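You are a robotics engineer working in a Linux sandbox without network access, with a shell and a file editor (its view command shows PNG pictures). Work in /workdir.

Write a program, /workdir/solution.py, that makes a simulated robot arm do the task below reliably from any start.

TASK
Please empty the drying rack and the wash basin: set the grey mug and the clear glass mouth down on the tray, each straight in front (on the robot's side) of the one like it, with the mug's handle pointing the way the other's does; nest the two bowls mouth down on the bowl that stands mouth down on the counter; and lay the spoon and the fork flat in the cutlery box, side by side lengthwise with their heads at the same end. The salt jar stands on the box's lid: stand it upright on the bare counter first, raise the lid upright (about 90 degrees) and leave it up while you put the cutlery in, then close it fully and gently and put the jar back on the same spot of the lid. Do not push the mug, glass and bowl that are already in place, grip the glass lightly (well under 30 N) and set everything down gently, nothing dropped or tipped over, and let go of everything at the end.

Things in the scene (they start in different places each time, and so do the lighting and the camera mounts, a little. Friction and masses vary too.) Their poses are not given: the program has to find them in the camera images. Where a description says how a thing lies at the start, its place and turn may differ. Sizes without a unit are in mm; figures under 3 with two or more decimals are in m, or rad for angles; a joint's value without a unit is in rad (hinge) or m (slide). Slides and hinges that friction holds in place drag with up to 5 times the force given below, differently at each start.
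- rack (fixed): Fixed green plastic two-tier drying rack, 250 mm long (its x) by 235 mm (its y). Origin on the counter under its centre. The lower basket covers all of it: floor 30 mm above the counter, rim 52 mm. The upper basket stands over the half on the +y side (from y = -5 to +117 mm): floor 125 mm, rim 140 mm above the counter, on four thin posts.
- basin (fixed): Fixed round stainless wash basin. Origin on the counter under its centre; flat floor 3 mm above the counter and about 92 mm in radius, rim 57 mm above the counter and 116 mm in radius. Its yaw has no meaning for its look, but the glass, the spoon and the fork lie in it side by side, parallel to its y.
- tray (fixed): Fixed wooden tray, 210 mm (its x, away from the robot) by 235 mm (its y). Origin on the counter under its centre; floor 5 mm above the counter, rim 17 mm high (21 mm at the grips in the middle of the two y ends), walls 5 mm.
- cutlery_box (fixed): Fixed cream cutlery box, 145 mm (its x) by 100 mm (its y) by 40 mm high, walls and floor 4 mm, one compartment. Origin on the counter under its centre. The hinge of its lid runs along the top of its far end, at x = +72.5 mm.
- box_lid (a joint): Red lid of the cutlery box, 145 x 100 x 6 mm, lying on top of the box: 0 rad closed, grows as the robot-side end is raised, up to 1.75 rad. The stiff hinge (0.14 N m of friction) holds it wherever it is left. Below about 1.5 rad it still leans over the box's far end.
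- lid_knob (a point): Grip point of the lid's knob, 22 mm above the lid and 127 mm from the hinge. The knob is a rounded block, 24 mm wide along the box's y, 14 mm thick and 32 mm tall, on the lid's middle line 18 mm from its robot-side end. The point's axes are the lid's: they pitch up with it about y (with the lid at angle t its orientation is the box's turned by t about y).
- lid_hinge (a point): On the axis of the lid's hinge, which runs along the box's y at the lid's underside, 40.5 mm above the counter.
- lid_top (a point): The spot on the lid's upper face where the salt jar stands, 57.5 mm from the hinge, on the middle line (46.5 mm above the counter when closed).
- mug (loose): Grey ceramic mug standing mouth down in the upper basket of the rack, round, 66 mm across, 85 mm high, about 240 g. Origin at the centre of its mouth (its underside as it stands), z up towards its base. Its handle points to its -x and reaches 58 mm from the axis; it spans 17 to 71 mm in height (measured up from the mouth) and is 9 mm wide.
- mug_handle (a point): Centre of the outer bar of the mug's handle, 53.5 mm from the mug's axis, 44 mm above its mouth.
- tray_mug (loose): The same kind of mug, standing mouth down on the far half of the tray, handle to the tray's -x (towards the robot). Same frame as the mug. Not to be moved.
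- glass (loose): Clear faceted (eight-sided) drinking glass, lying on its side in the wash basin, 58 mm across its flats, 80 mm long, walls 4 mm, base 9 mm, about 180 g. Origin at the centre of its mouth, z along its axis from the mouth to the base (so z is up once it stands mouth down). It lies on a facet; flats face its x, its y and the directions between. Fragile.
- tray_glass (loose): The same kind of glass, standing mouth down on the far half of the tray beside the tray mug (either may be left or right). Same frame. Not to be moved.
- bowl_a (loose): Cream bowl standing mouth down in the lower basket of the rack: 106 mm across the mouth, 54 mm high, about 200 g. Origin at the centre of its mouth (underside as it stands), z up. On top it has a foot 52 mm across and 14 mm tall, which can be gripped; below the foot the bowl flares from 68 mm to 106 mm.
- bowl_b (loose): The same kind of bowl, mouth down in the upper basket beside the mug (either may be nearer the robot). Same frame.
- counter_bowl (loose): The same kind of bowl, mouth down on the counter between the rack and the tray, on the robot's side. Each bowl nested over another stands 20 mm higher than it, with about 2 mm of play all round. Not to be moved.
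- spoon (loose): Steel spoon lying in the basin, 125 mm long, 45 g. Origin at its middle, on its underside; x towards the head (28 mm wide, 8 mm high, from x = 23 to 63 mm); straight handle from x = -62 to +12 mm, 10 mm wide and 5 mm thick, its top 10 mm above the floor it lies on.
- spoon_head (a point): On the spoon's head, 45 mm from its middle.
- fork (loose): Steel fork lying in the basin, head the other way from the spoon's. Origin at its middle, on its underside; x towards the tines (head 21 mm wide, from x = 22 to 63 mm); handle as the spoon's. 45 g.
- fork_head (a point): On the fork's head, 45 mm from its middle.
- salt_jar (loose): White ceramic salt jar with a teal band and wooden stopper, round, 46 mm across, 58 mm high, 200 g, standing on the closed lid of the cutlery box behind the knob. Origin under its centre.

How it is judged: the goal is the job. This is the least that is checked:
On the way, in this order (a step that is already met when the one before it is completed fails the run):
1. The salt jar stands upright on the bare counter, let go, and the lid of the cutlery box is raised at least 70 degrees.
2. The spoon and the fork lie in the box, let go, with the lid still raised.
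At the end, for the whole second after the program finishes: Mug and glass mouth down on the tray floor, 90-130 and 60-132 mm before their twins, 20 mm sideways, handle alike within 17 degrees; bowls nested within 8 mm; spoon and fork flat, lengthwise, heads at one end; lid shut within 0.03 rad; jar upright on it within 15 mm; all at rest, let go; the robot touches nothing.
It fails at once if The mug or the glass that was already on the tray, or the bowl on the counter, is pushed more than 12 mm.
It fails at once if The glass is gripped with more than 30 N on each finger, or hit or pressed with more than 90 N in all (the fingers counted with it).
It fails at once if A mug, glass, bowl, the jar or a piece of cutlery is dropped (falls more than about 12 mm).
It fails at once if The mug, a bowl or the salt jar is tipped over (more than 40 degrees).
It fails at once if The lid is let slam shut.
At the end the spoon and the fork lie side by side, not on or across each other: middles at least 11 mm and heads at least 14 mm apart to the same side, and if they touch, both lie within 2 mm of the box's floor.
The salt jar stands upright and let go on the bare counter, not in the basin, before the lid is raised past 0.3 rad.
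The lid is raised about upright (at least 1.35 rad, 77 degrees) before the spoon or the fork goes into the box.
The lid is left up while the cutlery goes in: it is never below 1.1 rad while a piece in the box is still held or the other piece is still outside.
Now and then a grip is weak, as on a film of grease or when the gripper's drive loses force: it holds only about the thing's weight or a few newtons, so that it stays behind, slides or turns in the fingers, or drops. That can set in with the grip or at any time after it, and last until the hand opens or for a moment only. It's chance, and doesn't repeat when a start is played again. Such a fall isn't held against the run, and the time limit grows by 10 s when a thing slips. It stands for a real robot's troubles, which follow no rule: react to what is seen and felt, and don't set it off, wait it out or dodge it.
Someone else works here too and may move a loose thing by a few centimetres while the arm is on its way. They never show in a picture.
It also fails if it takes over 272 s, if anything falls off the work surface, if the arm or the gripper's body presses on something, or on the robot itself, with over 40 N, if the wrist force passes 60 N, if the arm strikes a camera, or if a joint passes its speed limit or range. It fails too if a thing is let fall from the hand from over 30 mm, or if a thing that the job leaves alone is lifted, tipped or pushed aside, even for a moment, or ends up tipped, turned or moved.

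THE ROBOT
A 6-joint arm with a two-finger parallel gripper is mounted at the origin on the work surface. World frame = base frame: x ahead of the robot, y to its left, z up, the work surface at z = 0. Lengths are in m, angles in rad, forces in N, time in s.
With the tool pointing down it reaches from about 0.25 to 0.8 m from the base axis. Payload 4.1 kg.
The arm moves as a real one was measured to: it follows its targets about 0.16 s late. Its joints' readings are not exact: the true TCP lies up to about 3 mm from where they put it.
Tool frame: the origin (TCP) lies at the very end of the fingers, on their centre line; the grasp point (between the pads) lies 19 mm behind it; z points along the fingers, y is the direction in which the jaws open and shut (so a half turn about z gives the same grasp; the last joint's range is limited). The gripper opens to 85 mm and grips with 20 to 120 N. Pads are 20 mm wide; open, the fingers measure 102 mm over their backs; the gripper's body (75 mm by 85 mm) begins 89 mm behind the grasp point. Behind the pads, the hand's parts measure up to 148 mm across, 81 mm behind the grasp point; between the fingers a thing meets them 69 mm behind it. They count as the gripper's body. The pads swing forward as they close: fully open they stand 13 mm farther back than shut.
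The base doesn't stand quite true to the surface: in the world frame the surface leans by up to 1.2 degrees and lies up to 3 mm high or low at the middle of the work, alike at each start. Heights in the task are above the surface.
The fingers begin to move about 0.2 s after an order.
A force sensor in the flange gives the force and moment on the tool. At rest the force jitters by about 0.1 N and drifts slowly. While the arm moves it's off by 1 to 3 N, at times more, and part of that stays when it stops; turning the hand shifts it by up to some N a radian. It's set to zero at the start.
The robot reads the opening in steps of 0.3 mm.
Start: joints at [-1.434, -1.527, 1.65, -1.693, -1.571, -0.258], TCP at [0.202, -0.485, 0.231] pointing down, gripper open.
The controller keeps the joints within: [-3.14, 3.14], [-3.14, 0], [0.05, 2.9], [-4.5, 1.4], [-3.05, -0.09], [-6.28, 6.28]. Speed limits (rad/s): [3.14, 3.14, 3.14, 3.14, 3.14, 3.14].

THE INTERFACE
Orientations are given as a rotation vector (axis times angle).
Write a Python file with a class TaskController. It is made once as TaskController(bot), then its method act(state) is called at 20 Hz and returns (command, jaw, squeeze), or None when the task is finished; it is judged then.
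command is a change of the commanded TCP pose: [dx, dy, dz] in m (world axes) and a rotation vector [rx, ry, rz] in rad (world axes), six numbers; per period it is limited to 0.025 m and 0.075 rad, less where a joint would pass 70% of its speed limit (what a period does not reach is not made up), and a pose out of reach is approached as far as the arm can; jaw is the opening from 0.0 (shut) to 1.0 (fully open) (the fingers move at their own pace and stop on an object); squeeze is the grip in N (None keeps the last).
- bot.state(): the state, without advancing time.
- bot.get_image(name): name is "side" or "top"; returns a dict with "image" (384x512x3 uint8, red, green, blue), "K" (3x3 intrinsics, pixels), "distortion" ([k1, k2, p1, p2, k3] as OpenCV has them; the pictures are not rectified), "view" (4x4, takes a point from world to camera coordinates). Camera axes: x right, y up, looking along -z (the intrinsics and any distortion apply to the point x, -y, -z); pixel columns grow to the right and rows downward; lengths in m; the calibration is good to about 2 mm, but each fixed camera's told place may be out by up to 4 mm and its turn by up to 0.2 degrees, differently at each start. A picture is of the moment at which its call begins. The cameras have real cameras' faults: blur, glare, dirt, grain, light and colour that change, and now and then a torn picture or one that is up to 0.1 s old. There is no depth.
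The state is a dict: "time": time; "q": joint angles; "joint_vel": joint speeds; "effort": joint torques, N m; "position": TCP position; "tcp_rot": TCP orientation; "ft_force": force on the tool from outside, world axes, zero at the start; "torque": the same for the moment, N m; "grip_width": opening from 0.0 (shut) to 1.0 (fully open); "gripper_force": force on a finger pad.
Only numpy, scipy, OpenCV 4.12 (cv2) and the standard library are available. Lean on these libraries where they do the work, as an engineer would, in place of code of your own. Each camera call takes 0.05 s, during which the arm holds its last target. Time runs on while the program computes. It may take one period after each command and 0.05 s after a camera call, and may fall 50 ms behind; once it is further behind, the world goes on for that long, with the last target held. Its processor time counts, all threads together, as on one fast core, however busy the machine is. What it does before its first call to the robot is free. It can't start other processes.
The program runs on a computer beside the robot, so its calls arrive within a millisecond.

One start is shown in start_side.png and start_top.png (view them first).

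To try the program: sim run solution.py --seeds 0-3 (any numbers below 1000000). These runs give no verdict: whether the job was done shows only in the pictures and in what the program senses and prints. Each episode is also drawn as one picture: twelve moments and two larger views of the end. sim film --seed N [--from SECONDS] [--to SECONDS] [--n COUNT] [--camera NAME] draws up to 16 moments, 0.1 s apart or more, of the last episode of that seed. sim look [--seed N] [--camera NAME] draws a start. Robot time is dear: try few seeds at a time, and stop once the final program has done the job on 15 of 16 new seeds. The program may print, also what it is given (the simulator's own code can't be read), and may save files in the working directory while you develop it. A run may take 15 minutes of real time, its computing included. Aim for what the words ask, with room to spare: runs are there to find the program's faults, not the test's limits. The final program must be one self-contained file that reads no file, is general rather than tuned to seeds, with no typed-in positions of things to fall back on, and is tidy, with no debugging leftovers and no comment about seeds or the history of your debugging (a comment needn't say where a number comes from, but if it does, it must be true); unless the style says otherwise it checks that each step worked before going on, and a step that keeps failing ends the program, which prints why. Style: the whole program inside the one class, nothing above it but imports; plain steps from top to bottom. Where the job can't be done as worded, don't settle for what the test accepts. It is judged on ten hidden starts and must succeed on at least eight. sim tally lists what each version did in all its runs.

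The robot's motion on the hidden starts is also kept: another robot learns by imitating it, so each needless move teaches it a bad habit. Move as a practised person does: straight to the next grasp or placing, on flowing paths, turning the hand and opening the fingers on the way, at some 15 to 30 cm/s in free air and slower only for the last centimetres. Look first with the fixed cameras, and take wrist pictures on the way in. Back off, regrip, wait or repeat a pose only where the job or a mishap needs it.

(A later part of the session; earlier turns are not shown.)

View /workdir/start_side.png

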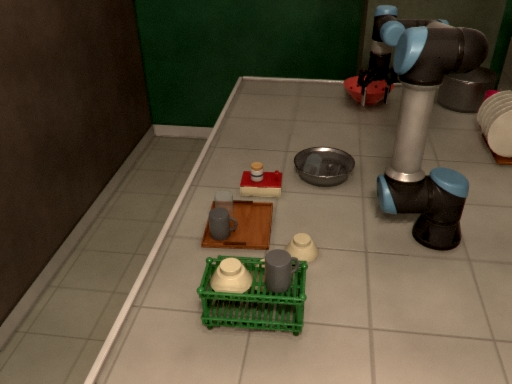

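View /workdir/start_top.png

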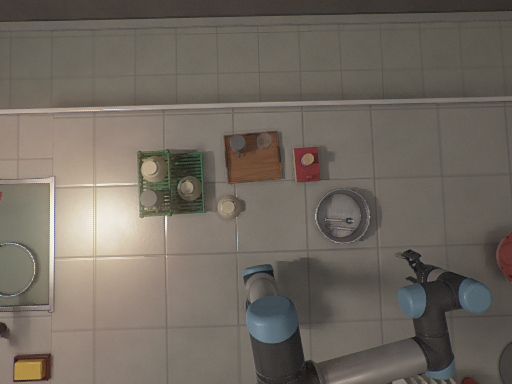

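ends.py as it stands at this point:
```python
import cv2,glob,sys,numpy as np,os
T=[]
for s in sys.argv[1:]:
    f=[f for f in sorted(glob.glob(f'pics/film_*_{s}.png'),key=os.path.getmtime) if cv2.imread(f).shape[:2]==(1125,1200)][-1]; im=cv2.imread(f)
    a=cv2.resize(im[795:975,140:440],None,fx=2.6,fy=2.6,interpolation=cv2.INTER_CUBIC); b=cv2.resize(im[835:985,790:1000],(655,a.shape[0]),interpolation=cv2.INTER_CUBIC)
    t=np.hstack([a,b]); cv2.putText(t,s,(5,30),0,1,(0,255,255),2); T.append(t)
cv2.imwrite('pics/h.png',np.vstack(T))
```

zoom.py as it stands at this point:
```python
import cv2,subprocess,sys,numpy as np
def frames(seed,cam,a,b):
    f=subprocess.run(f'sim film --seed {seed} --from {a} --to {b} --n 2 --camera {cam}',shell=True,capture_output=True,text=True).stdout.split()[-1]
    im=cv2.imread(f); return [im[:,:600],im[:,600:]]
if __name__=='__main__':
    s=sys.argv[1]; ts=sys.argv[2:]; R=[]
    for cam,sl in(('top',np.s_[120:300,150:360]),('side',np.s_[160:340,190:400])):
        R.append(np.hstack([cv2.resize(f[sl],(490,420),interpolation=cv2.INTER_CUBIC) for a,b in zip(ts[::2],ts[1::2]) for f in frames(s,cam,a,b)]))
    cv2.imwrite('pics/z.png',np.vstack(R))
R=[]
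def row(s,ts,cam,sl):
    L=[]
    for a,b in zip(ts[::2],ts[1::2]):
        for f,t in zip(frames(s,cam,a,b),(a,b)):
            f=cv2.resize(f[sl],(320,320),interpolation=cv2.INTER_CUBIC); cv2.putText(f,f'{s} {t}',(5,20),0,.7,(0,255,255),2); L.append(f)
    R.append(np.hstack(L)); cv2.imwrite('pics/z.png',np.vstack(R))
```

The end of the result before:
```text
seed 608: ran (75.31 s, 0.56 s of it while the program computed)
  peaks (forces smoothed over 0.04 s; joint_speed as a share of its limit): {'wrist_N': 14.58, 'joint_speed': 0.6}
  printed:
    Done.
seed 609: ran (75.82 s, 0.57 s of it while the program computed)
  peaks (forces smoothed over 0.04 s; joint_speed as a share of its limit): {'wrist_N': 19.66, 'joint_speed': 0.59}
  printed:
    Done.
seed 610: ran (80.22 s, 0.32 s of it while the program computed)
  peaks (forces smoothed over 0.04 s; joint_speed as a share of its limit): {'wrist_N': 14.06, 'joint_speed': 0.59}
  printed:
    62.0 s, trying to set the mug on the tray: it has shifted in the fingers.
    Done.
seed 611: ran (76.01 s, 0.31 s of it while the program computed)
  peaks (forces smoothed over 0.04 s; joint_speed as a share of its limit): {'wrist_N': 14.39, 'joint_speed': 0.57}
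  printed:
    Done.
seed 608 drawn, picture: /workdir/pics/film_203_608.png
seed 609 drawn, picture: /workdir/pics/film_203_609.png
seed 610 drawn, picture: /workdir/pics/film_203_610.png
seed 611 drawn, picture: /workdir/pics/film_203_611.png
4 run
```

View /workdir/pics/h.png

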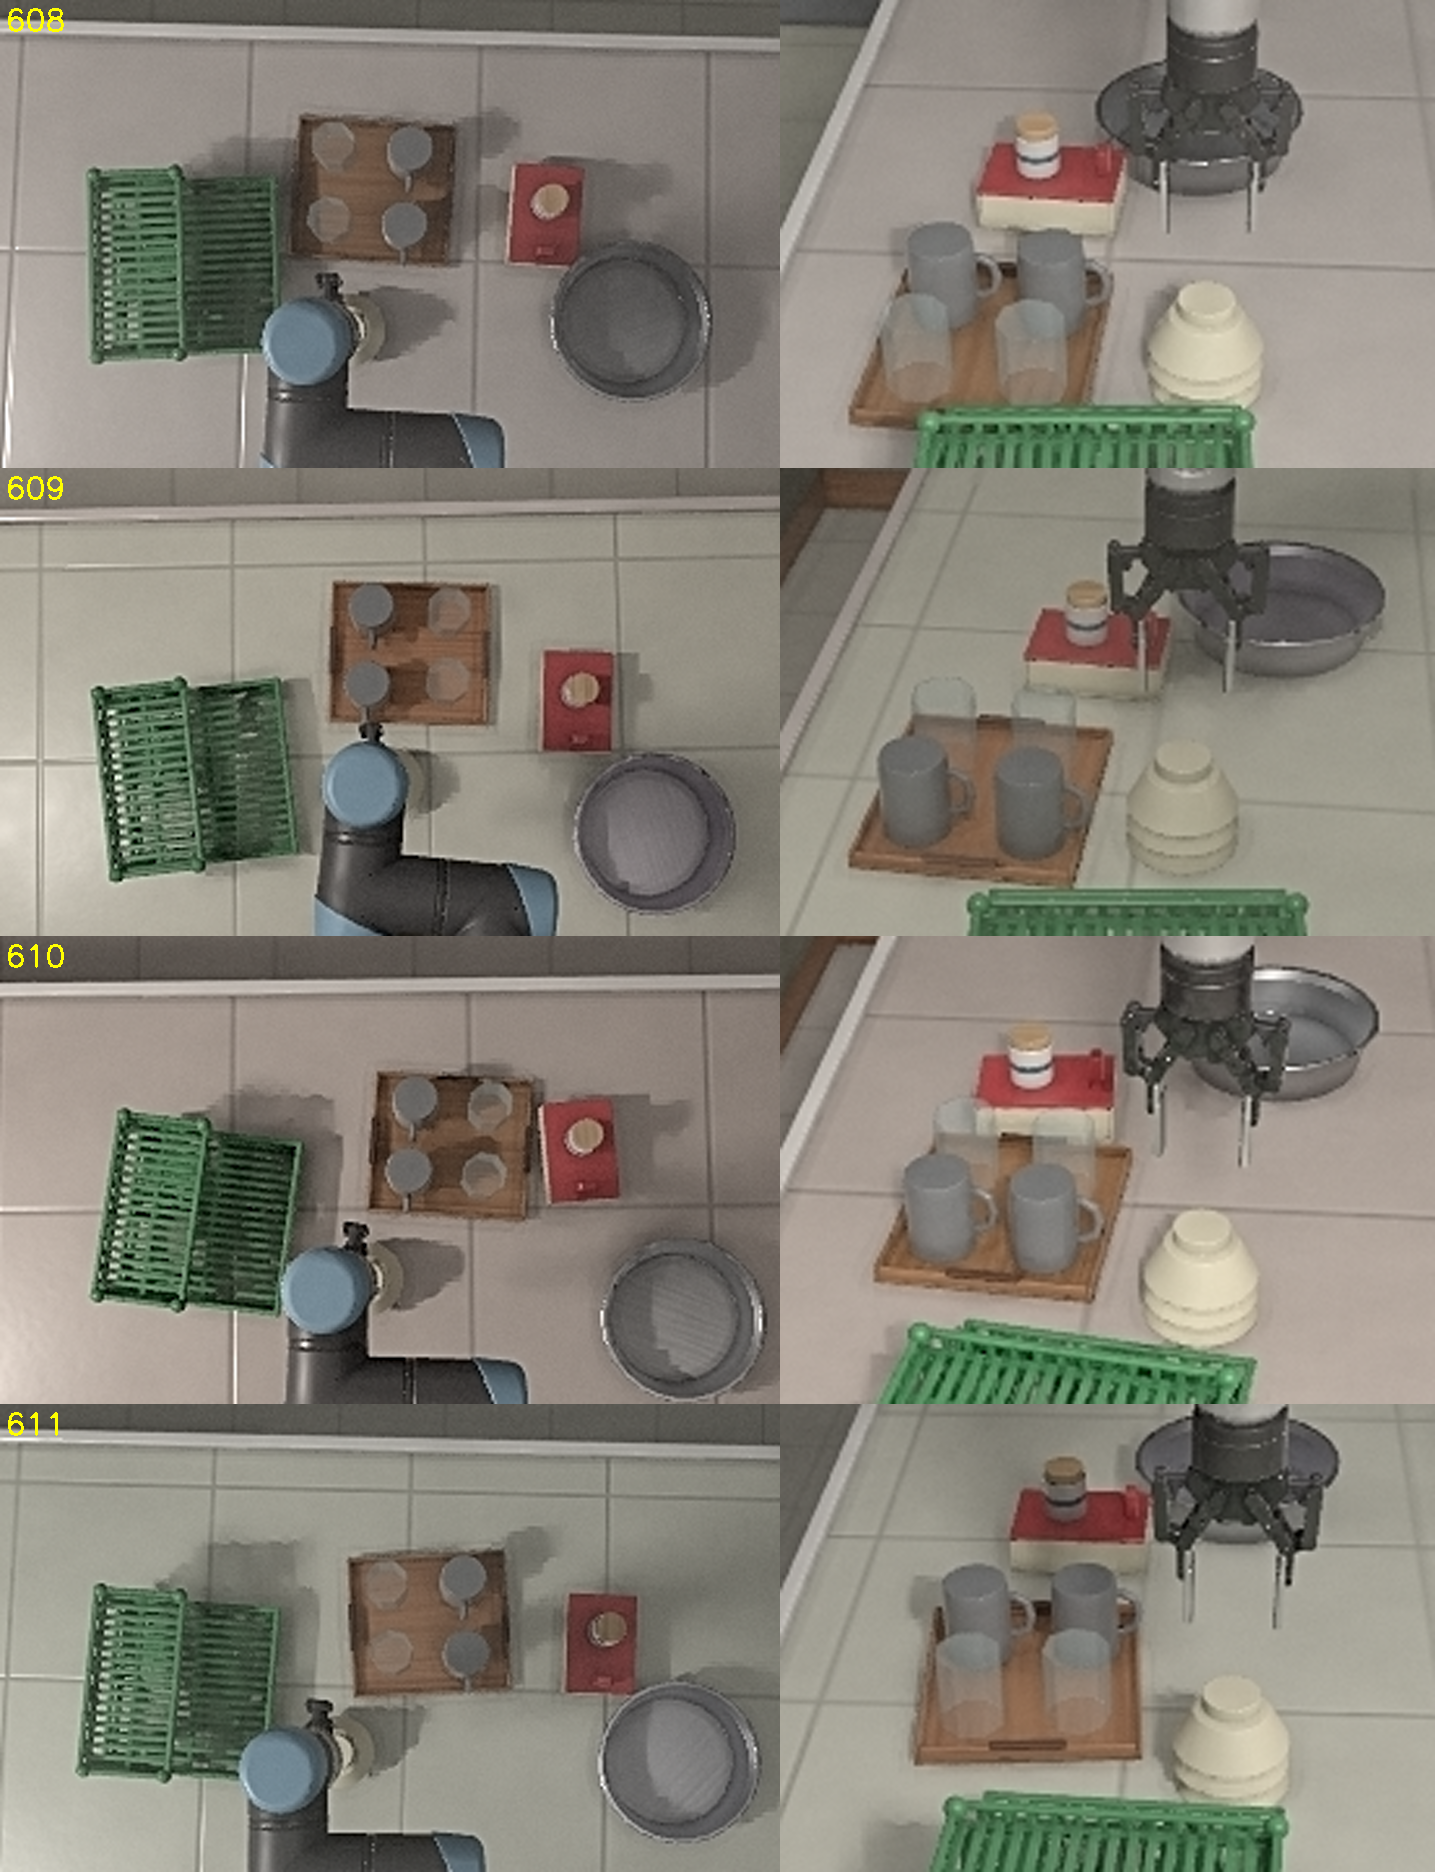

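```bash
cd /workdir && sim run solution.py --seeds 612-615 | tee -a final.txt; python3 ends.py 612 613 614 615; sim tally | tail -12
```

View /workdir/pics/h.png

```text
seed 612: ran (78.16 s, 0.36 s of it while the program computed)
  peaks (forces smoothed over 0.04 s; joint_speed as a share of its limit): {'wrist_N': 17.84, 'joint_speed': 0.56}
  printed:
    62.7 s, trying to nest the lower basket's bowl: the grip is weak.
    Done.
seed 613: ran (89.57 s, 0.37 s of it while the program computed)
  peaks (forces smoothed over 0.04 s; joint_speed as a share of its limit): {'wrist_N': 17.41, 'joint_speed': 0.6}
  printed:
    33.8 s, trying to lay the fork in the box: it has moved and is partly hidden.
    85.7 s, trying to leave everything in its place: something had to be put right.
    Done.
seed 614: ran (76.46 s, 0.26 s of it while the program computed)
  peaks (forces smoothed over 0.04 s; joint_speed as a share of its limit): {'wrist_N': 13.08, 'joint_speed': 0.5}
  printed:
    Done.
seed 615: ran (81.72 s, 0.47 s of it while the program computed)
  peaks (forces smoothed over 0.04 s; joint_speed as a share of its limit): {'wrist_N': 15.71, 'joint_speed': 0.58}
  printed:
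    35.1 s, trying to lay the fork in the box: the grip is weak.
    38.3 s, trying to lay the fork in the box: the grip is weak.
    Done.
seed 612 drawn, picture: /workdir/pics/film_207_612.png
seed 613 drawn, picture: /workdir/pics/film_207_613.png
seed 614 drawn, picture: /workdir/pics/film_207_614.png
seed 615 drawn, picture: /workdir/pics/film_207_615.png
4 run
version 13, dbg.py: 2 runs, on seeds 14-15; peak wrist force 71 N, highest fall 0 mm, largest shift of a thing to be left alone 0 mm
version 14, dbg.py: 2 runs, on seeds 15-16; peak wrist force 28 N, highest fall 6 mm, largest shift of a thing to be left alone 11 mm
version 15, cap.py: 104 runs, on seeds 16-55,101,109,204,207,300-359; peak wrist force 0 N, highest fall 0 mm, largest shift of a thing to be left alone 0 mm
version 16, dbg.py: 4 runs, on seeds 60-63; peak wrist force 25 N, highest fall 0 mm, largest shift of a thing to be left alone 0 mm
version 17, solution.py: 12 runs, on seeds 100-111; peak wrist force 47 N, highest fall 0 mm, largest shift of a thing to be left alone 0 mm
version 18, dbg.py: 1 runs, on seeds 109; peak wrist force 35 N, highest fall 0 mm, largest shift of a thing to be left alone 0 mm
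version 19, dbg.py: 1 runs, on seeds 109; peak wrist force 21 N, highest fall 0 mm, largest shift of a thing to be left alone 0 mm
version 20, solution.py: 8 runs, on seeds 200-207; peak wrist force 61 N, highest fall 135 mm, largest shift of a thing to be left alone 0 mm
version 21, solution.py: 8 runs, on seeds 204,207,400-405; peak wrist force 61 N, highest fall 0 mm, largest shift of a thing to be left alone 0 mm
version 22, dbg.py: 1 runs, on seeds 402; peak wrist force 14 N, highest fall 0 mm, largest shift of a thing to be left alone 0 mm
version 23, solution.py: 4 runs, on seeds 500-503; peak wrist force 45 N, highest fall 0 mm, largest shift of a thing to be left alone 0 mm
version 24, solution.py as it stands: 16 runs, on seeds 600-615; peak wrist force 20 N, highest fall 0 mm, largest shift of a thing to be left alone 0 mm
```

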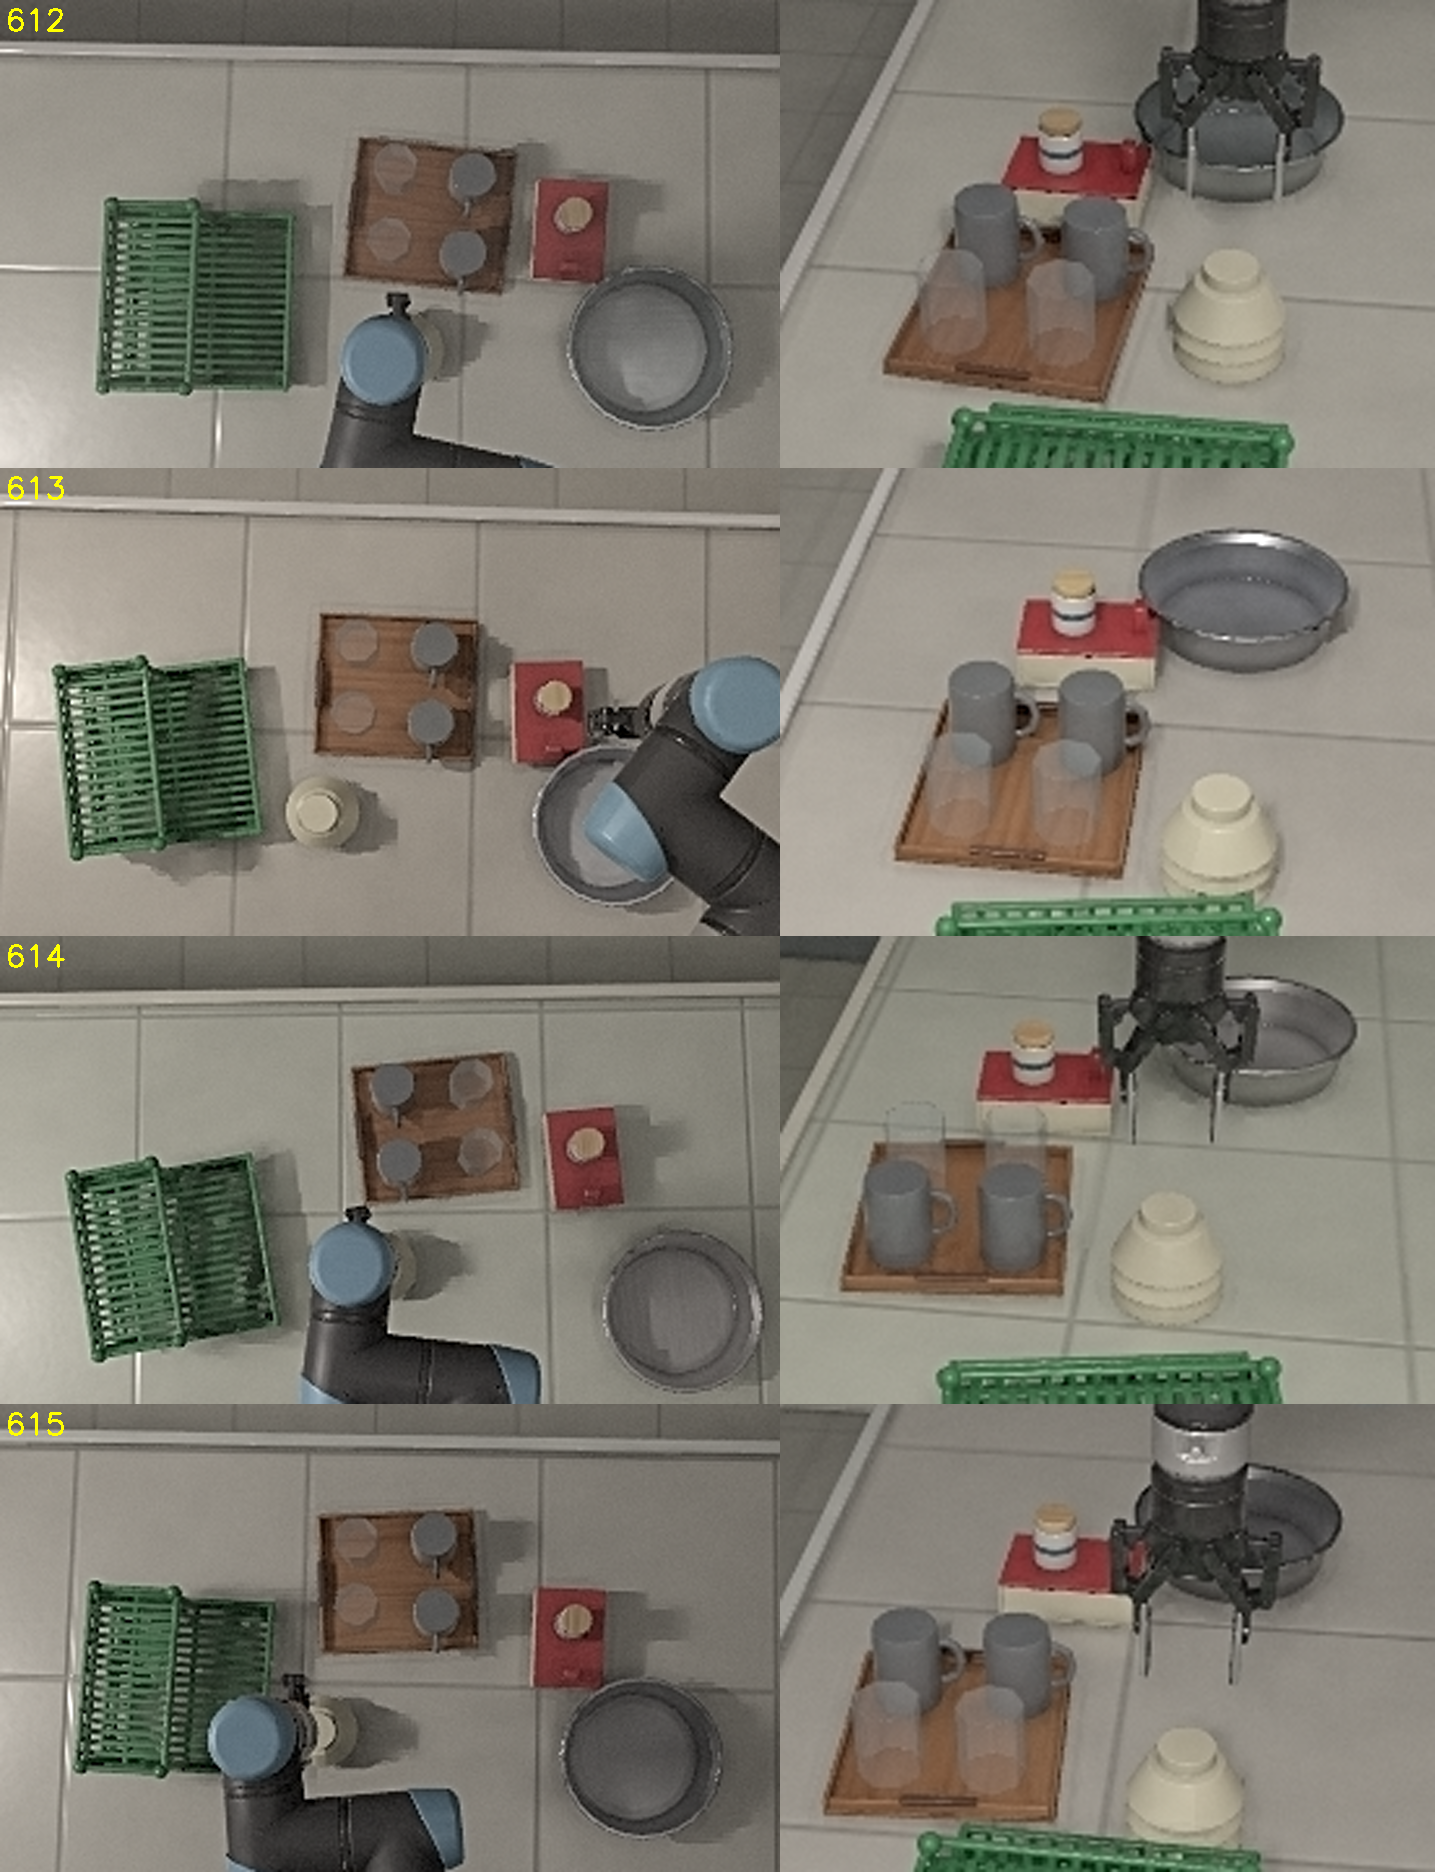

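```bash
cd /workdir && python3 - <<'E'
from zoom import *
T=[]
for s in range(600,616):
    d={605:4.7,613:3.6,615:6.2}.get(s,0)
    top=frames(s,'top',34.5,43+d); side=frames(s,'side',36.6+d,37.4+d)+frames(s,'side',38.2+d,39+d)
    def crop(f,ref,box,dx,dy):
        a=ref.astype(int); m=(a[...,2]>1.9*a[...,1])&(a[...,0]>.85*a[...,1])&(a[...,2]>70); k=np.zeros_like(m); k[box]=1; y,x=np.nonzero(m&k)
        im=cv2.getRectSubPix(f,(60,60),(float(np.median(x)+dx),float(np.median(y)+dy))); return cv2.convertScaleAbs(cv2.resize(im,(165,165),interpolation=cv2.INTER_CUBIC),alpha=1.35)
    t=np.hstack([crop(f,top[0],np.s_[130:240,300:420],-3,22) for f in top]+[crop(f,side[-1],np.s_[150:260,200:300],22,16) for f in side]); cv2.putText(t,str(s),(3,16),0,.6,(0,255,255),2); T.append(t)
cv2.imwrite('pics/z.png',np.vstack([np.hstack(T[i:i+2]) for i in range(0,16,2)]))
cv2.imwrite('pics/h.png',np.hstack([cv2.resize(f[150:300,250:420],None,fx=2.8,fy=2.8,interpolation=cv2.INTER_CUBIC) for f in frames(613,'top',0,35.8)+frames(613,'top',74,89)]))
E
md5sum solution.py; head -8 solution.py; grep -nEi "seed|debug|self\.note\(|open\(|pickle|^[^ ]" solution.py; wc -l solution.py
```

View /workdir/pics/z.png

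View /workdir/pics/h.png

```text
0cb2826c0ae775b1611a9836ab95dafa  solution.py
from collections import deque

import cv2
import numpy as np
from scipy.spatial.transform import Rotation


class TaskController:
1:from collections import deque
3:import cv2
4:import numpy as np
5:from scipy.spatial.transform import Rotation
8:class TaskController:
1028 solution.py
numpy/_core/fromnumeric.py:3860: RuntimeWarning: Mean of empty slice.
  return _methods._mean(a, axis=axis, dtype=dtype,
numpy/_core/_methods.py:144: RuntimeWarning: invalid value encountered in scalar divide
  ret = ret.dtype.type(ret / rcount)
bash: 19741 Segmentation fault         python3 - <<'E'
from zoom import *
T=[]
for s in range(600,616):
    d={605:4.7,613:3.6,615:6.2}.get(s,0)
    top=frames(s,'top',34.5,43+d); side=frames(s,'side',36.6+d,37.4+d)+frames(s,'side',38.2+d,39+d)
    def crop(f,ref,box,dx,dy):
        a=ref.astype(int); m=(a[...,2]>1.9*a[...,1])&(a[...,0]>.85*a[...,1])&(a[...,2]>70); k=np.zeros_like(m); k[box]=1; y,x=np.nonzero(m&k)
        im=cv2.getRectSubPix(f,(60,60),(float(np.median(x)+dx),float(np.median(y)+dy))); return cv2.convertScaleAbs(cv2.resize(im,(165,165),interpolation=cv2.INTER_CUBIC),alpha=1.35)
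    t=np.hstack([crop(f,top[0],np.s_[130:240,300:420],-3,22) for f in top]+[crop(f,side[-1],np.s_[150:260,200:300],22,16) for f in side]); cv2.putText(t,str(s),(3,16),0,.6,(0,255,255),2); T.append(t)
cv2.imwrite('pics/z.png',np.vstack([np.hstack(T[i:i+2]) for i in range(0,16,2)]))
cv2.imwrite('pics/h.png',np.hstack([cv2.resize(f[150:300,250:420],None,fx=2.8,fy=2.8,interpolation=cv2.INTER_CUBIC) for f in frames(613,'top',0,35.8)+frames(613,'top',74,89)]))
E
```

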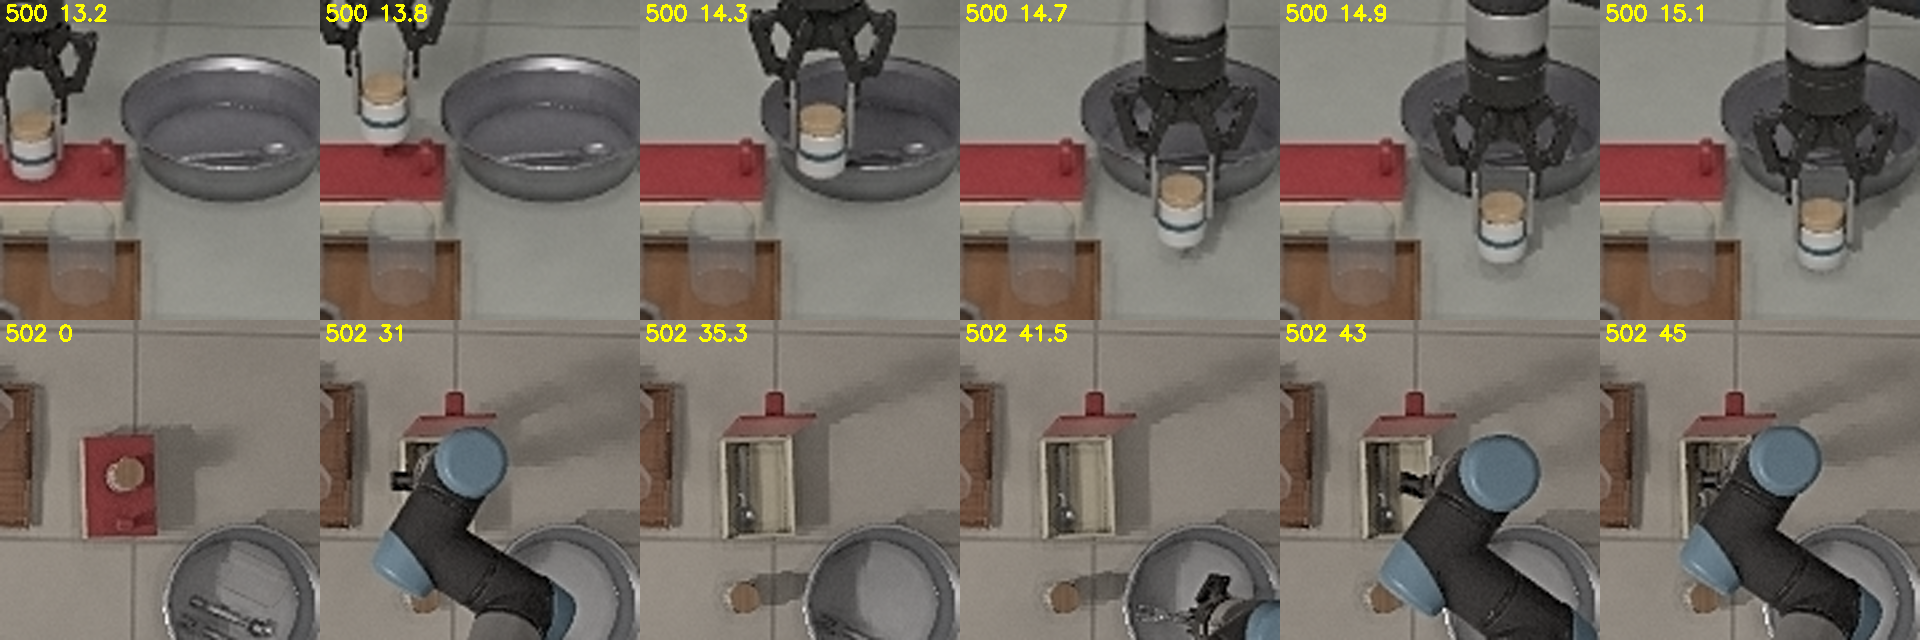

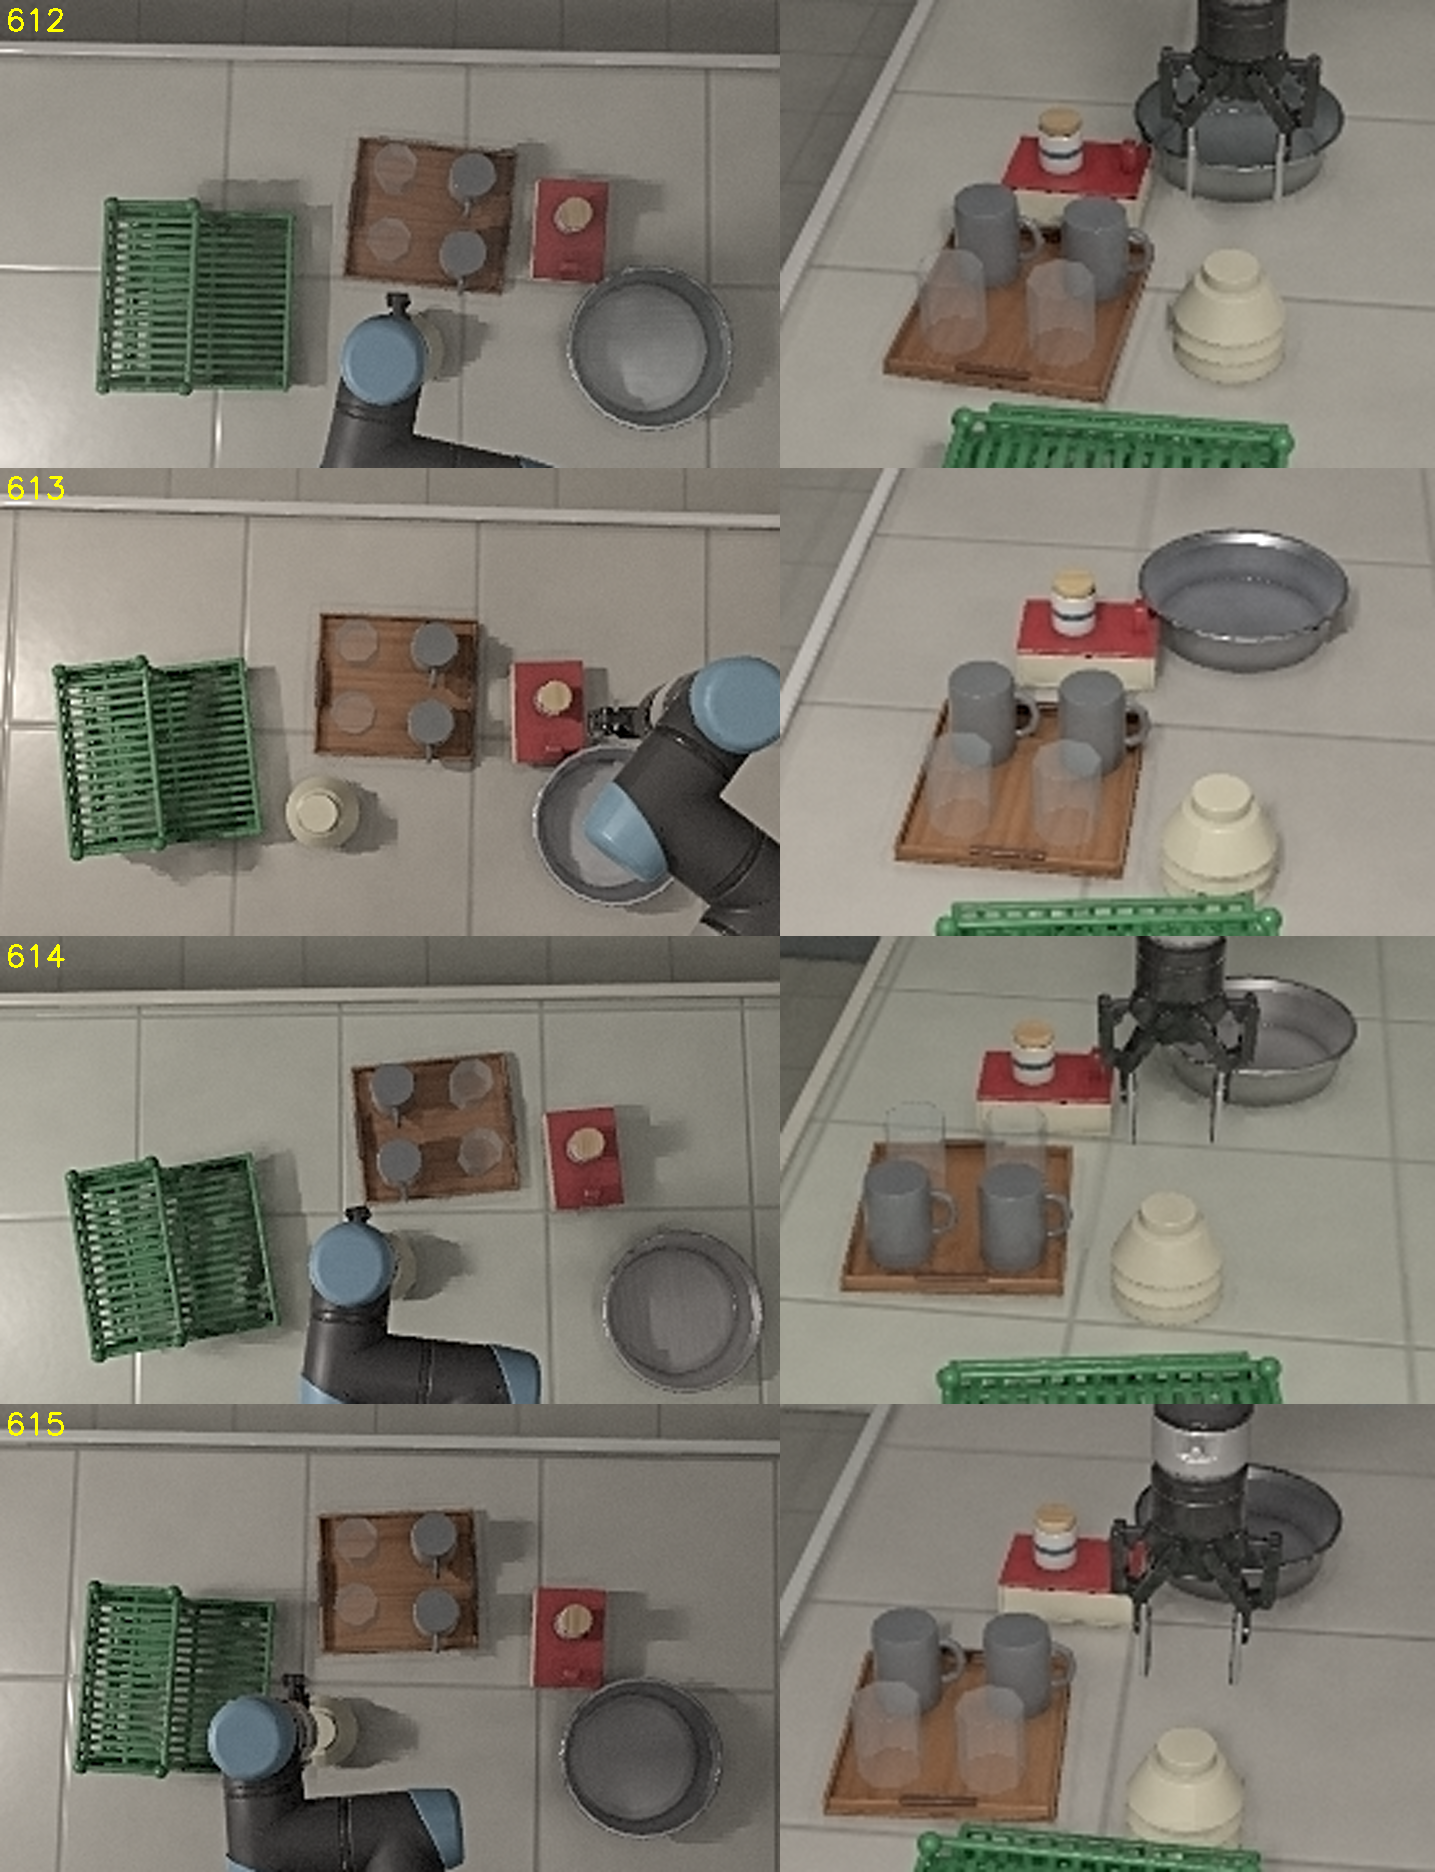

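```bash
cd /workdir && rm pics/z.png pics/h.png; python3 - <<'E'
from zoom import *
T=[]
def crop(f,ref,box,dx,dy):
    a=np.log(ref.astype(np.float32)+15); m=cv2.blur(a[...,2]-2*a[...,1]+a[...,0],(7,7)); k=np.zeros_like(m); k[box]=1; m*=k; y,x=np.nonzero(m>.6*m.max())
    im=cv2.getRectSubPix(f,(64,64),(float(np.median(x)+dx),float(np.median(y)+dy))); return cv2.convertScaleAbs(cv2.resize(im,(200,200),interpolation=cv2.INTER_CUBIC),alpha=1.35)
for s in range(600,616):
    d={605:4.7,613:3.6,615:6.2}.get(s,0)
    top=frames(s,'top',34.5,43+d); side=frames(s,'side',0,37+d)+frames(s,'side',37.9+d,38.8+d)
    t=np.hstack([crop(f,top[0],np.s_[130:240,300:420],-3,22) for f in top]+[crop(f,side[0],np.s_[150:260,220:320],0,-6) for f in side[1:]]); cv2.putText(t,str(s),(3,16),0,.6,(0,255,255),2); T.append(t)
cv2.imwrite('pics/z.png',np.vstack([np.hstack(T[i:i+2]) for i in range(0,16,2)]))
cv2.imwrite('pics/h.png',np.hstack([cv2.resize(f[150:300,250:420],None,fx=2.8,fy=2.8,interpolation=cv2.INTER_CUBIC) for f in frames(613,'top',0,35.8)+frames(613,'top',74,89)]))
E
```

View /workdir/pics/z.png

View /workdir/pics/h.png

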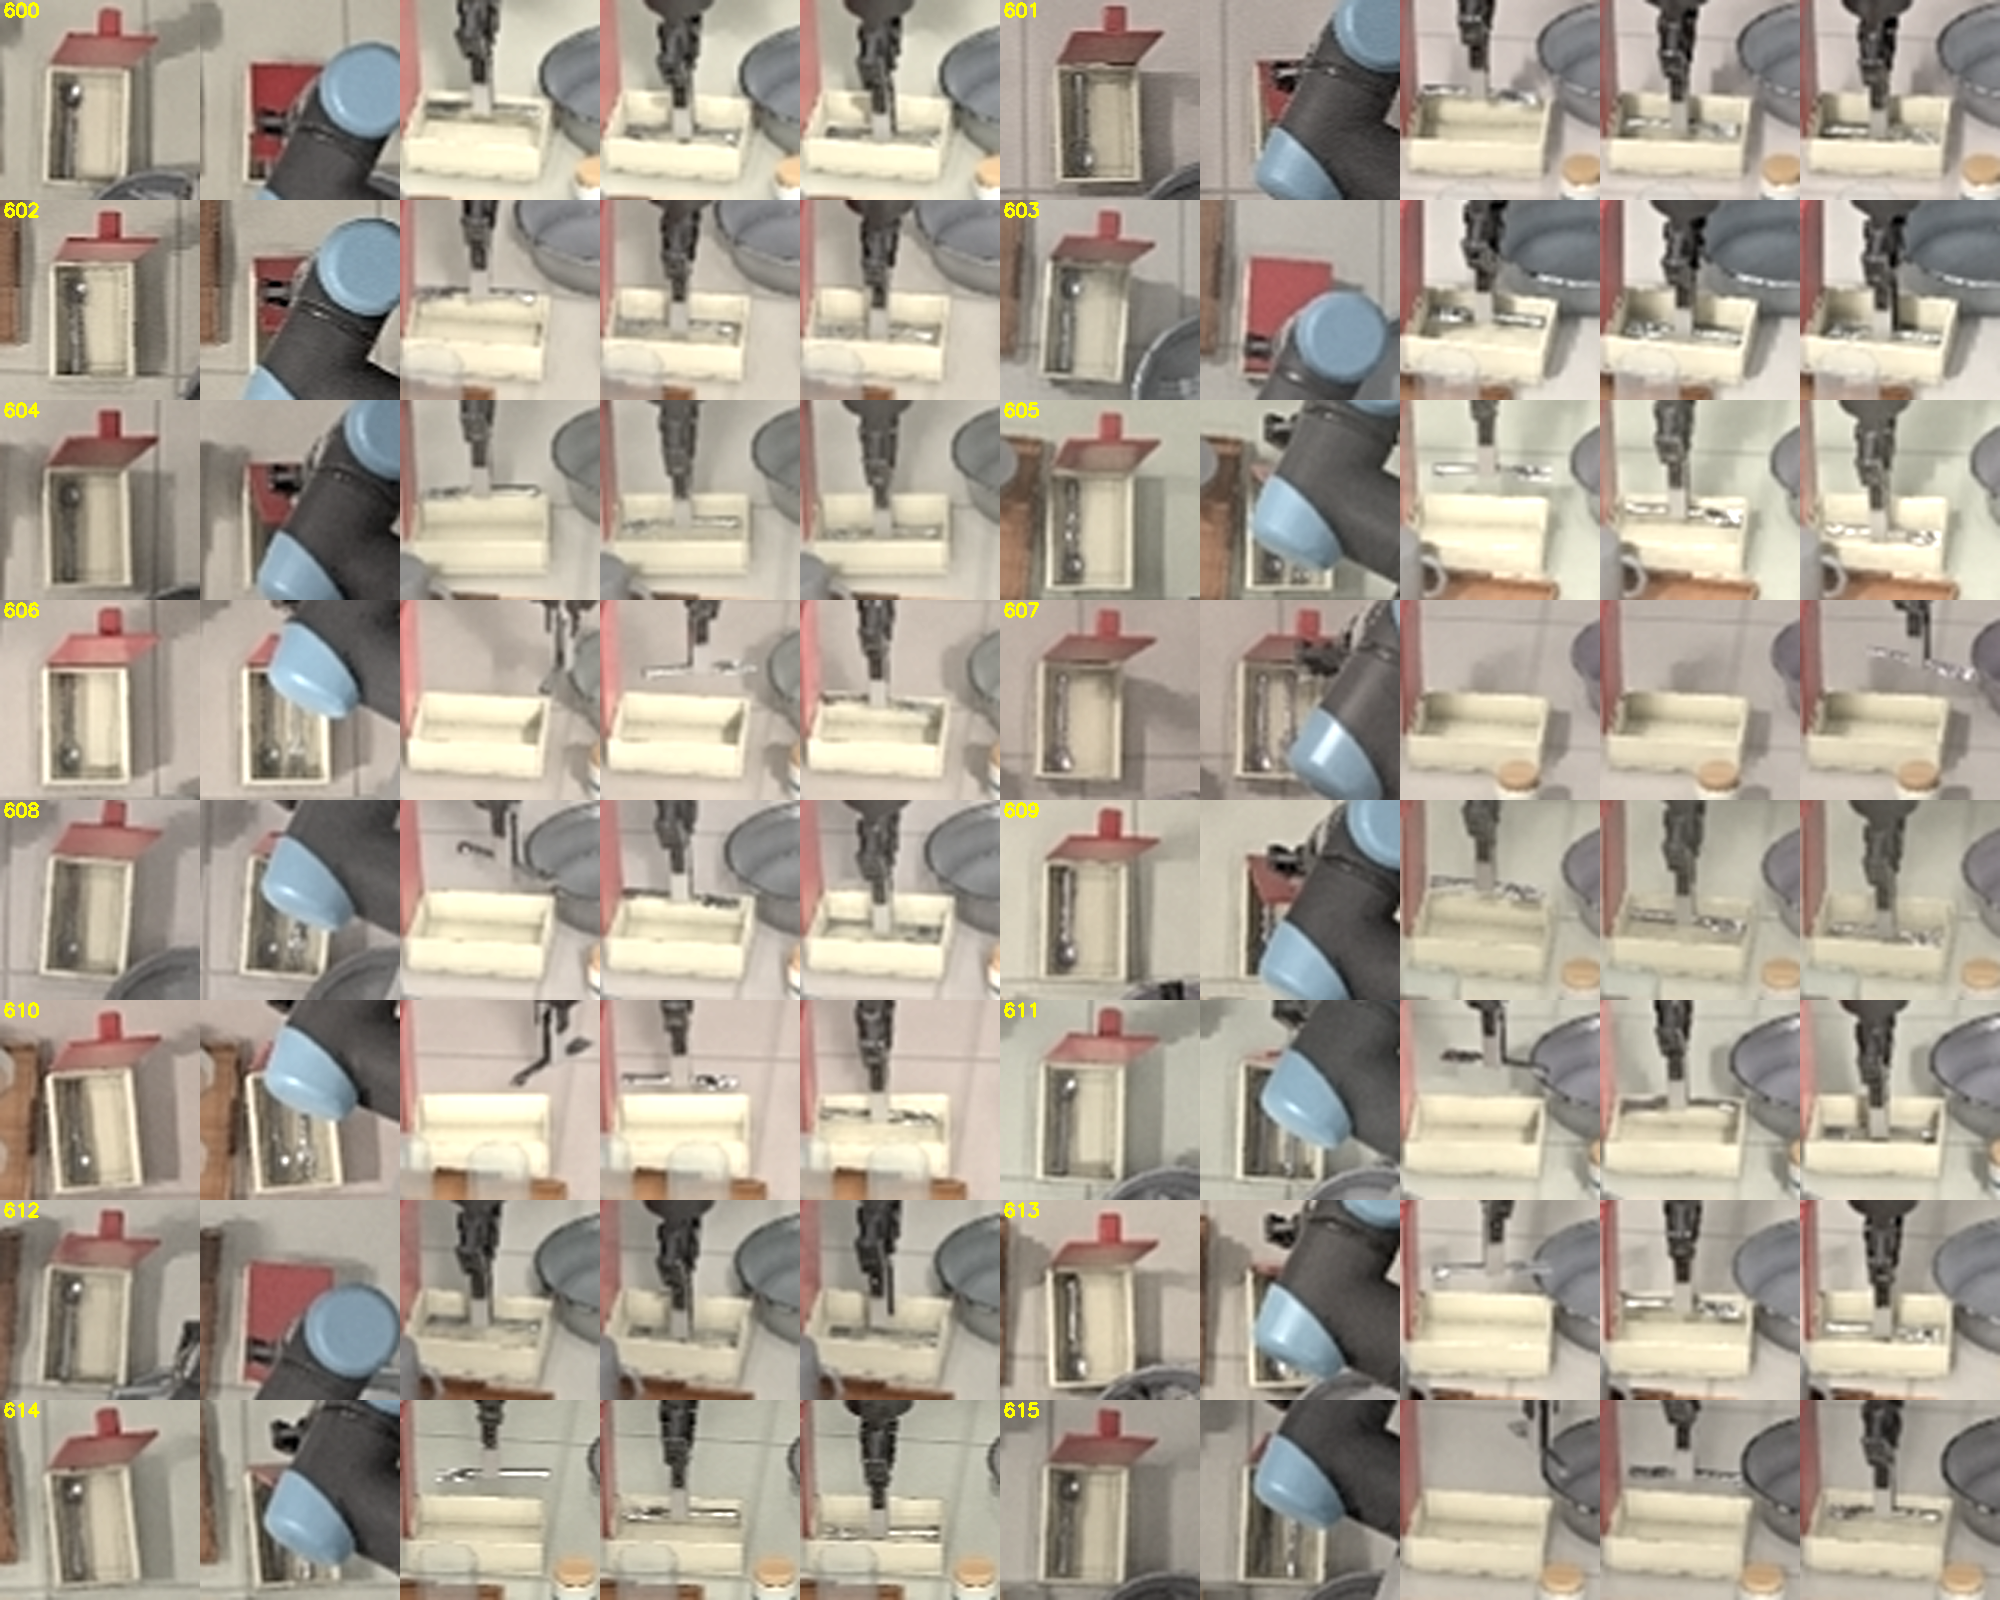

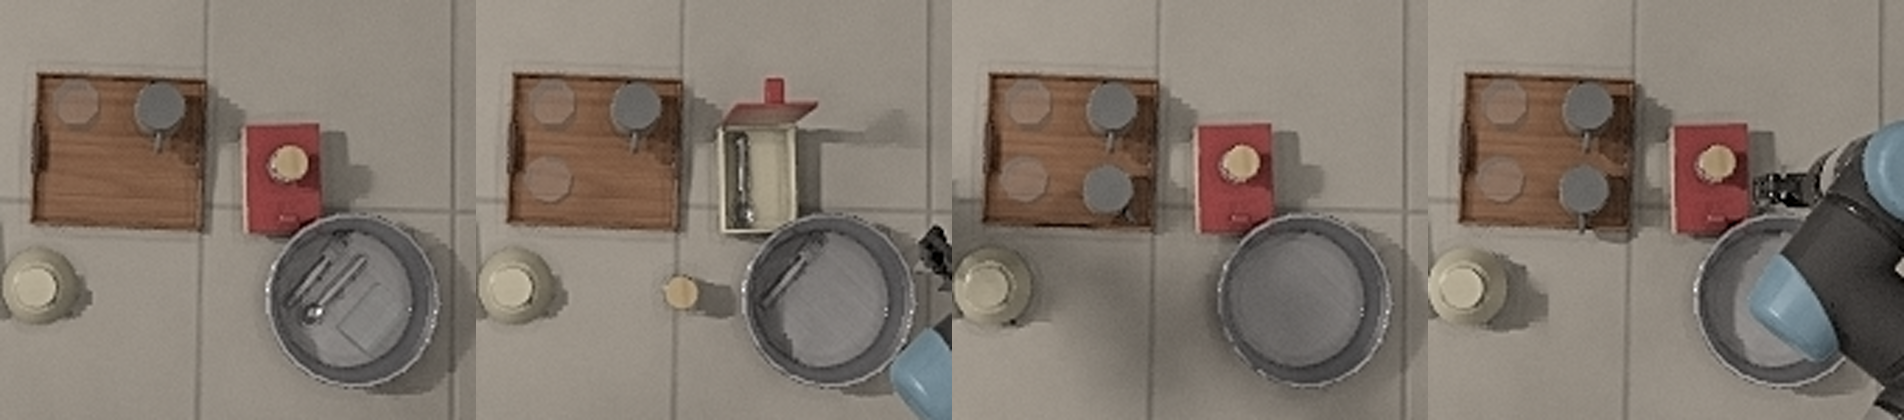

